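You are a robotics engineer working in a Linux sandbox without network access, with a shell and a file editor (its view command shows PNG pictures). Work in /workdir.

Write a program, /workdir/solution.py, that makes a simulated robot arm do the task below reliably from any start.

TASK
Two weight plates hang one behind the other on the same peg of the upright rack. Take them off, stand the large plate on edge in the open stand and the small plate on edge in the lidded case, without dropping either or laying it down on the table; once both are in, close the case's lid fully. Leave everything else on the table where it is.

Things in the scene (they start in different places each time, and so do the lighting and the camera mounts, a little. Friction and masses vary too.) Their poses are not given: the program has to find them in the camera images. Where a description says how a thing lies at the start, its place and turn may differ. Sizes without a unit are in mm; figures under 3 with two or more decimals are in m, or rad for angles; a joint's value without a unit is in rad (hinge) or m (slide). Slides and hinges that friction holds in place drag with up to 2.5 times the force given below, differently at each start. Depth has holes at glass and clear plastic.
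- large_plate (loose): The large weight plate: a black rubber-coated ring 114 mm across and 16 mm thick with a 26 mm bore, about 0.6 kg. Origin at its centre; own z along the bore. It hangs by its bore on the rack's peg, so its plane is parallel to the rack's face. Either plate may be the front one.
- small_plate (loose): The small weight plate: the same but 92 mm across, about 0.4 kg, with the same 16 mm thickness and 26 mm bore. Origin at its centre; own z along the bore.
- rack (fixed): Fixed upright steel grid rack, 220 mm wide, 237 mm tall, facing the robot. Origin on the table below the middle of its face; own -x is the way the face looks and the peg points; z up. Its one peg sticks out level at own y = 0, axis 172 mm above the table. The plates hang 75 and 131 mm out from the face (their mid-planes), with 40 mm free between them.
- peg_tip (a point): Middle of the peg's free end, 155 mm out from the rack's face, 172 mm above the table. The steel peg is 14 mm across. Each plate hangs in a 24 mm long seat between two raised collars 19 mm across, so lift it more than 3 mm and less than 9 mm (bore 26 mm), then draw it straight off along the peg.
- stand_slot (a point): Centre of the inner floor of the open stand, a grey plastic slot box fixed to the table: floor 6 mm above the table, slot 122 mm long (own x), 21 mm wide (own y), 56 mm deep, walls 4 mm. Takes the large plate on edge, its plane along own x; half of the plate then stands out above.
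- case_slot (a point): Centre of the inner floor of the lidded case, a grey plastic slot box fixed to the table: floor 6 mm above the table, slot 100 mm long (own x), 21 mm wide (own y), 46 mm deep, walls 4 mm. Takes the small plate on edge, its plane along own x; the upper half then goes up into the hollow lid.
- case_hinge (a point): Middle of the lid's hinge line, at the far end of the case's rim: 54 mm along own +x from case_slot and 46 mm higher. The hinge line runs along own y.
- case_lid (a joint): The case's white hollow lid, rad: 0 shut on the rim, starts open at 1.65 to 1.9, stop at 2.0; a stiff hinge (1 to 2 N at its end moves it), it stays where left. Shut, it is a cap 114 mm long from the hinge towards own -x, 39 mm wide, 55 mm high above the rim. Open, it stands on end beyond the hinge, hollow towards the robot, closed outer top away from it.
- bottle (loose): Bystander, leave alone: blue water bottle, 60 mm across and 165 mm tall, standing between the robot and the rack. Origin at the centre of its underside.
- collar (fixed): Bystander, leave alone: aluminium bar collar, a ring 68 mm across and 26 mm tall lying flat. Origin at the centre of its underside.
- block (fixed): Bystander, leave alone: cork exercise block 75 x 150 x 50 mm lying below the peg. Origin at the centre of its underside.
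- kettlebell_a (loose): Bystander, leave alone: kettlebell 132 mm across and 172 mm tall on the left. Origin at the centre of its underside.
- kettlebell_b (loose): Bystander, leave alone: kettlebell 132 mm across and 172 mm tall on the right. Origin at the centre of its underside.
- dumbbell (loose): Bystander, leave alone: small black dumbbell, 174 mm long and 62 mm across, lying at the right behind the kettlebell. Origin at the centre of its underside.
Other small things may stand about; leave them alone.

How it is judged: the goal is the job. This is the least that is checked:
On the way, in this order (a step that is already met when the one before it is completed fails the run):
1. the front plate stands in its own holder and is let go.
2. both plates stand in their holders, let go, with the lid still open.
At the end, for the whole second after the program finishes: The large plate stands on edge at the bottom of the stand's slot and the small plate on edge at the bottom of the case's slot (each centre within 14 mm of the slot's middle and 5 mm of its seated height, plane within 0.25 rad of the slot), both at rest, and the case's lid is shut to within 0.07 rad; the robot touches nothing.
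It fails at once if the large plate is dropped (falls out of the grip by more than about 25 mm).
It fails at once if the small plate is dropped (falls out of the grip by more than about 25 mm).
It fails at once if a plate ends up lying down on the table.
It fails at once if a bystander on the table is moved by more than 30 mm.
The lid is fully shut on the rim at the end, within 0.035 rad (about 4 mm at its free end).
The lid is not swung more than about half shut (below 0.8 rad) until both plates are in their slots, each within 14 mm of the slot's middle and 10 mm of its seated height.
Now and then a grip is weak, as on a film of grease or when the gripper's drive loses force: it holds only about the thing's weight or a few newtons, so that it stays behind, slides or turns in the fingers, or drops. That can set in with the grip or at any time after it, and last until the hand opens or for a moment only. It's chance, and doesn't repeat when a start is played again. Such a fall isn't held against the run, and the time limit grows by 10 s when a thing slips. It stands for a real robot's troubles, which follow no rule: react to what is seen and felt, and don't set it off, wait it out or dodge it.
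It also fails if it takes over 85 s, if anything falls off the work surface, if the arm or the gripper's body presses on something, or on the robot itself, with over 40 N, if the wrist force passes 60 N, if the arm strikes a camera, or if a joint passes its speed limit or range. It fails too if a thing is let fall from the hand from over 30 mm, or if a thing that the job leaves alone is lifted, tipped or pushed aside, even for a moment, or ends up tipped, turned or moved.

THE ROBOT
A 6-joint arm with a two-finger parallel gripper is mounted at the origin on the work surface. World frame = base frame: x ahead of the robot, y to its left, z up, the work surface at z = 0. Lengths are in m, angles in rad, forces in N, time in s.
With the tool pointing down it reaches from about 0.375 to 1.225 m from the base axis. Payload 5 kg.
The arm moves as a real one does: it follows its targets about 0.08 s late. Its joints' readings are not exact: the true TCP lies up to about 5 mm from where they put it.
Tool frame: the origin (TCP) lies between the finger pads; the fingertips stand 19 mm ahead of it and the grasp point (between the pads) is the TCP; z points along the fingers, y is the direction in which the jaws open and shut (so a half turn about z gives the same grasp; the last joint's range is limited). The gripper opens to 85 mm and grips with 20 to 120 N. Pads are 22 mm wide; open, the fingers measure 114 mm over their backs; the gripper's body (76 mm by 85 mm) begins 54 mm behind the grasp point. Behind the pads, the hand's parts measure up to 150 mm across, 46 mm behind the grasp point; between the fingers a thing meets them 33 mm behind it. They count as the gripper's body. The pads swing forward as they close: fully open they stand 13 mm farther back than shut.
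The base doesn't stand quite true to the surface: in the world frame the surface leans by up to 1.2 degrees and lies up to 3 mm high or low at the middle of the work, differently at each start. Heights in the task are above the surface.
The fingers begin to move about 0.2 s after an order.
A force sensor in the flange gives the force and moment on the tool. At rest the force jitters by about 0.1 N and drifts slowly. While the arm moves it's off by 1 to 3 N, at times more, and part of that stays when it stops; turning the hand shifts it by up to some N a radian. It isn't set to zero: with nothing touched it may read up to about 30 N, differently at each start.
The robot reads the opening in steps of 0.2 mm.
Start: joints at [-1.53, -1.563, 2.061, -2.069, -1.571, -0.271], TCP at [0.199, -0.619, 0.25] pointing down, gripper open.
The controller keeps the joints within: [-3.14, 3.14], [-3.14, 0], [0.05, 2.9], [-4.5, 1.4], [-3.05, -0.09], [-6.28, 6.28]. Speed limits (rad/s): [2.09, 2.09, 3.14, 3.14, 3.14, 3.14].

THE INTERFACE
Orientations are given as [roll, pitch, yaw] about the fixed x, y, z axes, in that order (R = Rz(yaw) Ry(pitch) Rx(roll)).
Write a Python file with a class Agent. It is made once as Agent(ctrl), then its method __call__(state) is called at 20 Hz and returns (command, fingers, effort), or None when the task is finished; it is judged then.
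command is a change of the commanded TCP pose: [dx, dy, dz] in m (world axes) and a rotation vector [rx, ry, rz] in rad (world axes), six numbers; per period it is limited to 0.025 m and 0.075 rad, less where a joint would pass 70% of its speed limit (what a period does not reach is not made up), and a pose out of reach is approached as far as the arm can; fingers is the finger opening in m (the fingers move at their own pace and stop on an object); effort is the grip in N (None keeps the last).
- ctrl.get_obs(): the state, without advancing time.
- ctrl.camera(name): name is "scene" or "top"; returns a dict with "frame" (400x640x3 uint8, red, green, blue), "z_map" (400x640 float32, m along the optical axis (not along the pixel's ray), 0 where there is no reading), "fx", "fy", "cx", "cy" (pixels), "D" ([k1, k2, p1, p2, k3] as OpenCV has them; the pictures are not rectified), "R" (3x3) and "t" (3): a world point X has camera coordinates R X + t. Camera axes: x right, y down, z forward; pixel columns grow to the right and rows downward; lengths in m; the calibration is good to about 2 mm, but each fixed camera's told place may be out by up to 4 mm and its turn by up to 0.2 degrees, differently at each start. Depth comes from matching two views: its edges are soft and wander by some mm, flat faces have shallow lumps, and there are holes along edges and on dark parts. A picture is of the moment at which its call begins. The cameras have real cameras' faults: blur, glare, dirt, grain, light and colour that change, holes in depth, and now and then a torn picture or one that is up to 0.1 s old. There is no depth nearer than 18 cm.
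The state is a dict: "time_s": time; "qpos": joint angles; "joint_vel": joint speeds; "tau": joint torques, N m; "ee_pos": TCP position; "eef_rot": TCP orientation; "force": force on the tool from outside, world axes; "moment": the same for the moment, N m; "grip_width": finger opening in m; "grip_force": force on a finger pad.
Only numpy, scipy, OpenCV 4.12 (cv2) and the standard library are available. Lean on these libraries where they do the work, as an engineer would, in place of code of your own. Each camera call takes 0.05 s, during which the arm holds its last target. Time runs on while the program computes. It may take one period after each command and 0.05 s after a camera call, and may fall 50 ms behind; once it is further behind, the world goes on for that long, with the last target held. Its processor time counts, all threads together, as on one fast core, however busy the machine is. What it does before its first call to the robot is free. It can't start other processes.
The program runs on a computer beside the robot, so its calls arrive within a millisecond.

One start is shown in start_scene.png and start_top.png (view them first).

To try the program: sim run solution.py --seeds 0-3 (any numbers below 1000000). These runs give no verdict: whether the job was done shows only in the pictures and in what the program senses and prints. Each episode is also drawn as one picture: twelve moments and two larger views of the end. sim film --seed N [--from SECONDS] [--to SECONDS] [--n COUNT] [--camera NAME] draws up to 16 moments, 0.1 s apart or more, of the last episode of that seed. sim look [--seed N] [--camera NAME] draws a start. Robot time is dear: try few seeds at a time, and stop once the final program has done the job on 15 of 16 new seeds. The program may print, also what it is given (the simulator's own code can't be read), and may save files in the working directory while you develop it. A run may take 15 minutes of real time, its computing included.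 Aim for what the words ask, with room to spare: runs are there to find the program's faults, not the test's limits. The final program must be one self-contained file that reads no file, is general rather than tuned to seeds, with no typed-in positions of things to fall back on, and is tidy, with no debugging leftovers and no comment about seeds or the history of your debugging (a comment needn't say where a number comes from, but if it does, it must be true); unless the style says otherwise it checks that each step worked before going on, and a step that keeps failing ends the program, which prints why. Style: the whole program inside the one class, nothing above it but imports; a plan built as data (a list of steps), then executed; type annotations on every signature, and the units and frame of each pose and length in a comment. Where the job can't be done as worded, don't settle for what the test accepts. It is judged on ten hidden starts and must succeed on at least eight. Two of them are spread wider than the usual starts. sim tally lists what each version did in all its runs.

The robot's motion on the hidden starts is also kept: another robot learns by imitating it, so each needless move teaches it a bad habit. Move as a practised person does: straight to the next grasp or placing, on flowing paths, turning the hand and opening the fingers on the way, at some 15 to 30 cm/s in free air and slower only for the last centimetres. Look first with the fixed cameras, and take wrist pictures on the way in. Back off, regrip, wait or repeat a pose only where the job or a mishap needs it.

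View /workdir/start_scene.png

View /workdir/start_top.png

```bash
cd /workdir; ls -la; sim --help; nproc; python3 -c "import matplotlib; print(matplotlib.__version__)"; python3 --version
```

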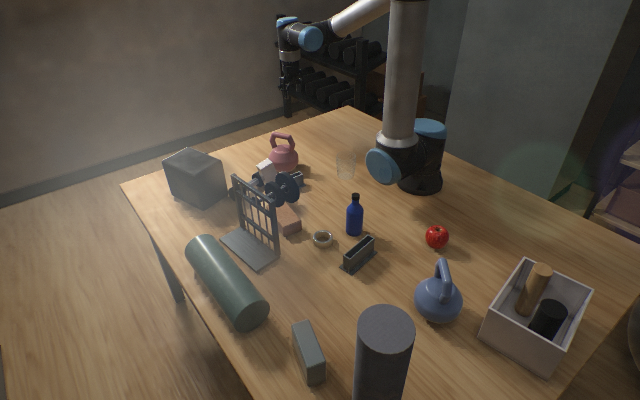

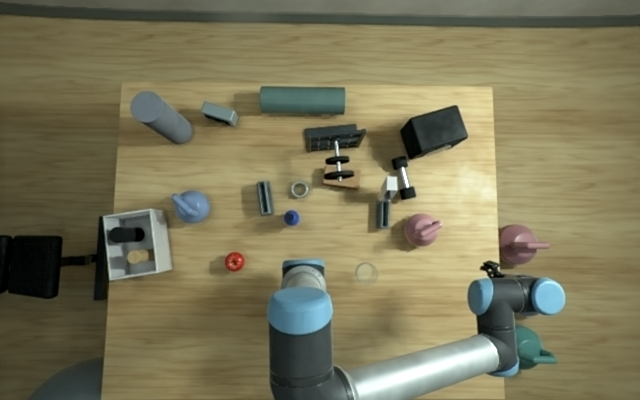

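```text
total 632
drwxr-xr-x  3 agent agent   4096 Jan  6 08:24 .
drwxr-xr-x 23 root  root    4096 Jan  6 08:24 ..
drwxr-xr-x  2 agent agent   4096 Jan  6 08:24 pics
-rw-r--r--  1 agent agent 355711 Jan  1  1970 start_scene.png
-rw-r--r--  1 agent agent 276434 Jan  1  1970 start_top.png
usage: sim [-h] {run,look,film,tally} ...

positional arguments:
  {run,look,film,tally}

options:
  -h, --help            show this help message and exit
4
Python 3.13.15
Traceback (most recent call last):
  File "<string>", line 1, in <module>
    import matplotlib; print(matplotlib.__version__)
    ^^^^^^^^^^^^^^^^^
ModuleNotFoundError: No module named 'matplotlib'
```

```bash
cd /workdir; for c in run look film tally; do sim $c --help; done; ls pics; pip list 2>/dev/null
```

```text
usage: sim run [-h] [--seeds SEEDS] [--film] program

positional arguments:
  program

options:
  -h, --help     show this help message and exit
  --seeds SEEDS
  --film
usage: sim look [-h] [--seed SEED] [--camera CAMERA]

options:
  -h, --help       show this help message and exit
  --seed SEED
  --camera CAMERA
usage: sim film [-h] [--seed SEED] [--from START] [--to STOP] [--n N]
                [--camera CAMERA]

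options:
  -h, --help       show this help message and exit
  --seed SEED
  --from START
  --to STOP
  --n N
  --camera CAMERA
usage: sim tally [-h] [program]

positional arguments:
  program

options:
  -h, --help  show this help message and exit
```

```bash
cd /workdir; mkdir -p data; cat > cap.py <<'E'
import numpy as np, pickle, time, os
class Agent:
    def __init__(s, ctrl):
        s.c=ctrl
    def __call__(s, st):
        d={'state':st}
        for n in ('top','scene'):
            d[n]=[s.c.camera(n) for _ in range(5)]
        k=len(os.listdir('/workdir/data'))
        pickle.dump(d,open(f'/workdir/data/cap_{st["qpos"][0]:.5f}_{time.time():.3f}.pkl','wb'))
        print(st)
        for n in ('top','scene'):
            print({k:v for k,v in d[n][0].items() if k not in('frame','z_map')})
        return None
E
time sim run cap.py --seeds 0-1; ls -la data pics
```

```text
seed 0: ran (1.8 s)
  peaks (forces smoothed over 0.04 s; joint_speed as a share of its limit): {'wrist_N': 0.02, 'joint_speed': 0.0}
  printed:
    {'time_s': 0.0, 'qpos': array([-1.53000401, -1.56330179,  2.06120691, -2.06879865, -1.57080007,
           -0.27100952]), 'joint_vel': array([ 0.00225855, -0.00103176, -0.00300035, -0.00107123, -0.00211691,
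           -0.00032315]), 'tau': array([-3.12399911e-01, -4.16186714e+01, -4.17421665e+01, -4.19842502e+00,
           -1.12703186e-02,  2.24992409e-02]), 'ee_pos': array([ 0.19939507, -0.6186756 ,  0.25034281]), 'eef_rot': array([ 3.14156303e+00, -9.26541280e-05, -1.25899449e+00]), 'force': array([  3.92411864,   7.44168329, -12.45840987]), 'moment': array([ 0.25028062, -0.01445569,  0.07076361]), 'grip_force': 0.0, 'grip_width': 0.085466}
    {'fx': 355.4888888888889, 'fy': 355.4888888888889, 'cx': 319.5, 'cy': 199.5, 'D': array([-0.05,  0.06,  0.  ,  0.  ,  0.  ]), 'R': array([[-0.0059174 , -0.99993752, -0.00948385],
           [-0.99306351,  0.00698992, -0.11737126],
           [ 0.11743022,  0.00872354, -0.99304282]]), 't': array([-0.05329046,  0.50477636,  1.38806173])}
    {'fx': 383.9555555555556, 'fy': 384.07222222222225, 'cx': 321.6166666666666, 'cy': 199.9611111111111, 'D': array([0., 0., 0., 0., 0.]), 'R': array([[-0.79235143,  0.60989802,  0.01426927],
           [ 0.3725262 ,  0.50222678, -0.78037971],
           [-0.48311845, -0.6130193 , -0.6251431 ]]), 't': array([ 0.40294987, -0.06840836,  1.63065783])}
seed 1: ran (1.8 s)
  peaks (forces smoothed over 0.04 s; joint_speed as a share of its limit): {'wrist_N': 0.03, 'joint_speed': 0.0}
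  printed:
    {'time_s': 0.0, 'qpos': array([-1.52999912, -1.56329777,  2.06120074, -2.06880318, -1.57079867,
           -0.27099789]), 'joint_vel': array([-0.00089826,  0.00065131, -0.0032158 ,  0.00021917,  0.00296898,
            0.00260475]), 'tau': array([  0.79887037, -42.55347516, -41.45351909,  -4.16605737,
             0.0847521 ,   0.05210497]), 'ee_pos': array([ 0.19939867, -0.61867947,  0.25034467]), 'eef_rot': array([ 3.14156259e+00, -9.94551856e-05, -1.25900123e+00]), 'force': array([ 1.08043177, -7.16600952, -3.21450227]), 'moment': array([ 0.02245267, -0.00063235,  0.01712886]), 'grip_force': 0.0, 'grip_width': 0.085466}
    {'fx': 355.4888888888889, 'fy': 355.4888888888889, 'cx': 319.5, 'cy': 199.5, 'D': array([-0.05,  0.06,  0.  ,  0.  ,  0.  ]), 'R': array([[-2.04635294e-02, -9.99790596e-01,  9.02882719e-05],
           [-9.93942881e-01,  2.03340863e-02, -1.08000342e-01],
           [ 1.07975890e-01, -2.29980956e-03, -9.94150853e-01]]), 't': array([-0.03487506,  0.50218466,  1.41433315])}
    {'fx': 383.9555555555556, 'fy': 384.07222222222225, 'cx': 321.6166666666666, 'cy': 199.9611111111111, 'D': array([0., 0., 0., 0., 0.]), 'R': array([[-0.78038153,  0.62504466,  0.01799558],
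           [ 0.36509895,  0.47882027, -0.79839458],
           [-0.50764892, -0.61648222, -0.60186564]]), 't': array([ 0.39610215, -0.0711845 ,  1.60442237])}
2 run
data:
total 35024
drwxr-xr-x 2 agent agent     4096 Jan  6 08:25 .
drwxr-xr-x 4 agent agent     4096 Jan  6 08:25 ..
-rw-r--r-- 1 agent agent 17924629 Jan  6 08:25 cap_-1.53000_1799223925.698.pkl
-rw-r--r-- 1 agent agent 17924629 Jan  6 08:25 cap_-1.53000_1799223925.751.pkl

pics:
total 8
drwxr-xr-x 2 agent agent 4096 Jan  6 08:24 .
drwxr-xr-x 4 agent agent 4096 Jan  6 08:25 ..

real	0m5.859s
user	0m0.019s
sys	0m0.009s
```

```bash
cd /workdir; i=0; for f in $(ls -tr data/cap_*); do mv $f data/s$i.pkl; i=$((i+1)); done; cat > v.py <<'E'
import pickle,numpy as np,cv2,sys
d=pickle.load(open(f'data/s{sys.argv[1]}.pkl','rb'))
print(d['top'][0]['t'])
rows=[]
for n,(x0,y0,w,h) in (('top',(240,110,190,130)),('scene',(200,145,190,130))):
    c=d[n][0]
    im=np.median([k['frame'] for k in d[n]],axis=0).astype(np.uint8)[y0:y0+h,x0:x0+w,::-1]
    z=c['z_map']; v,u=np.mgrid[:400,:640]
    K=np.array([[c['fx'],0,c['cx']],[0,c['fy'],c['cy']],[0,0,1]])
    p=cv2.undistortPoints(np.stack([u,v],-1).reshape(-1,1,2).astype(float),K,c['D']).reshape(400,640,2)
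    P=(np.dstack([p*z[...,None],z])-c['t'])@c['R']
    H=cv2.applyColorMap(np.clip((P[...,2]+.02)/.27*255,0,255).astype(np.uint8),cv2.COLORMAP_TURBO);H[z==0]=0
    rows.append(np.hstack([cv2.resize(im,None,fx=5,fy=5,interpolation=cv2.INTER_CUBIC),cv2.resize(H[y0:y0+h,x0:x0+w],None,fx=5,fy=5,interpolation=cv2.INTER_NEAREST)]))
cv2.imwrite('v.png',np.vstack(rows))
E
python3 v.py 0
```

View /workdir/v.png

```text
[-0.03487506  0.50218466  1.41433315]
```

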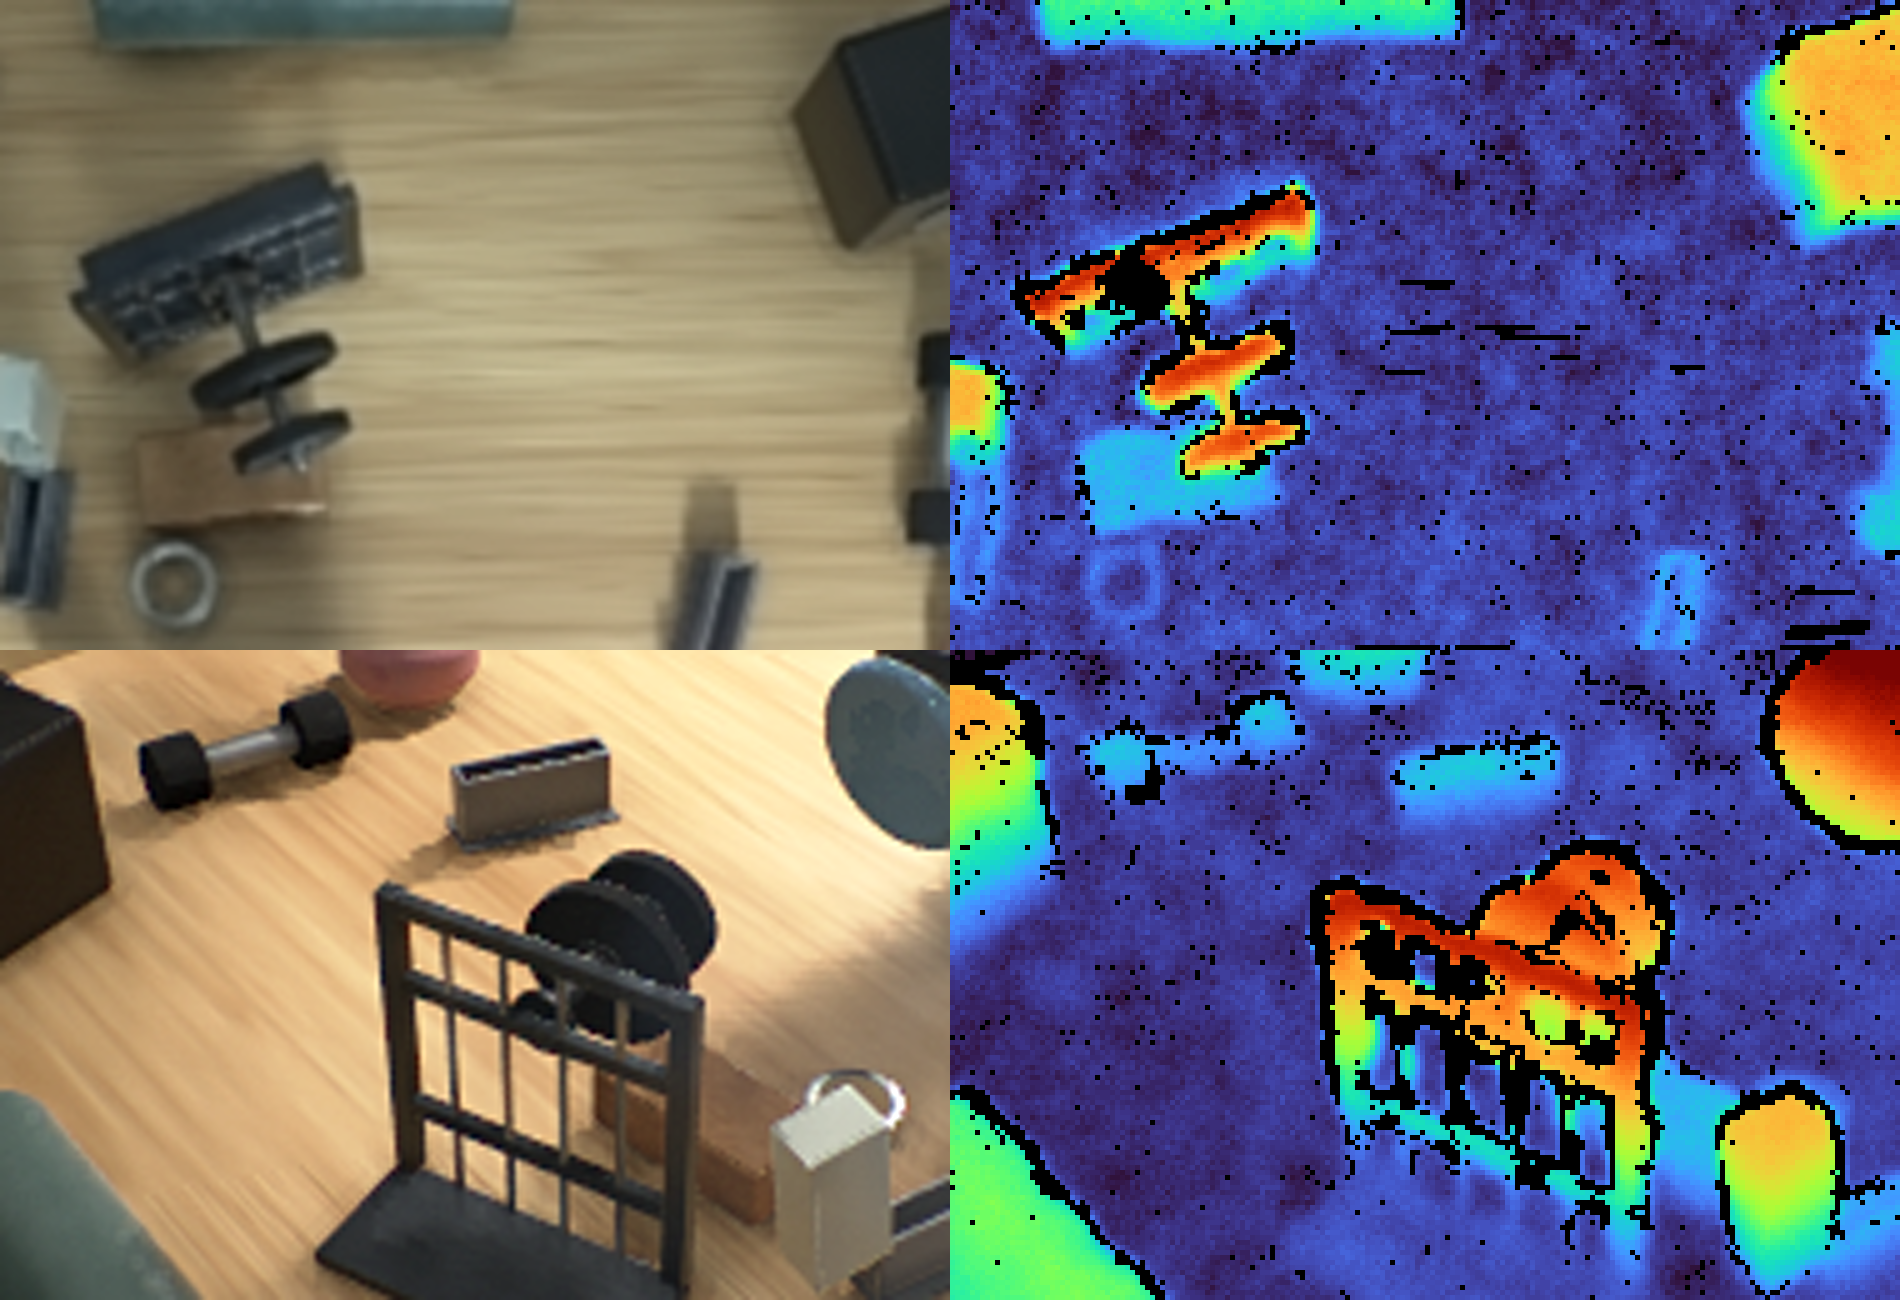

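```bash
cd /workdir; mv data/s0.pkl data/x; mv data/s1.pkl data/s0.pkl; mv data/x data/s1.pkl; cat > cap.py <<'E'
import numpy as np, pickle, time, os
class Agent:
    def __init__(s, ctrl):
        s.c=ctrl
    def __call__(s, st):
        d={'state':st,'top':[],'scene':[]}
        for _ in range(4):
          for n in ('top','scene'):
            d[n].append(s.c.camera(n))
        k='cap_%08d'%abs(st['force'][0]*1e6)
        pickle.dump(d,open(f'/workdir/data/{k}.pkl','wb'))
        print(k)
        return None
E
sim run cap.py --seeds 2-19 > log; python3 - <<'E'
import re,os
for s,k in re.findall(r'seed (\d+):.*?(cap_\d+)',open('log').read(),re.S): os.rename(f'data/{k}.pkl',f'data/s{s}.pkl')
import pickle,cv2,numpy as np
for n,(x0,y0,w,h) in (('top',(150,70,350,240)),('scene',(130,100,350,240))):
    ims=[pickle.load(open(f'data/s{s}.pkl','rb'))[n][0]['frame'][y0:y0+h,x0:x0+w,::-1] for s in range(20)]
    cv2.imwrite(f'{n}.png',cv2.resize(np.vstack([np.hstack(ims[i*4:i*4+4]) for i in range(5)]),None,fx=1.4,fy=1.4))
E
```

View /workdir/top.png

View /workdir/scene.png

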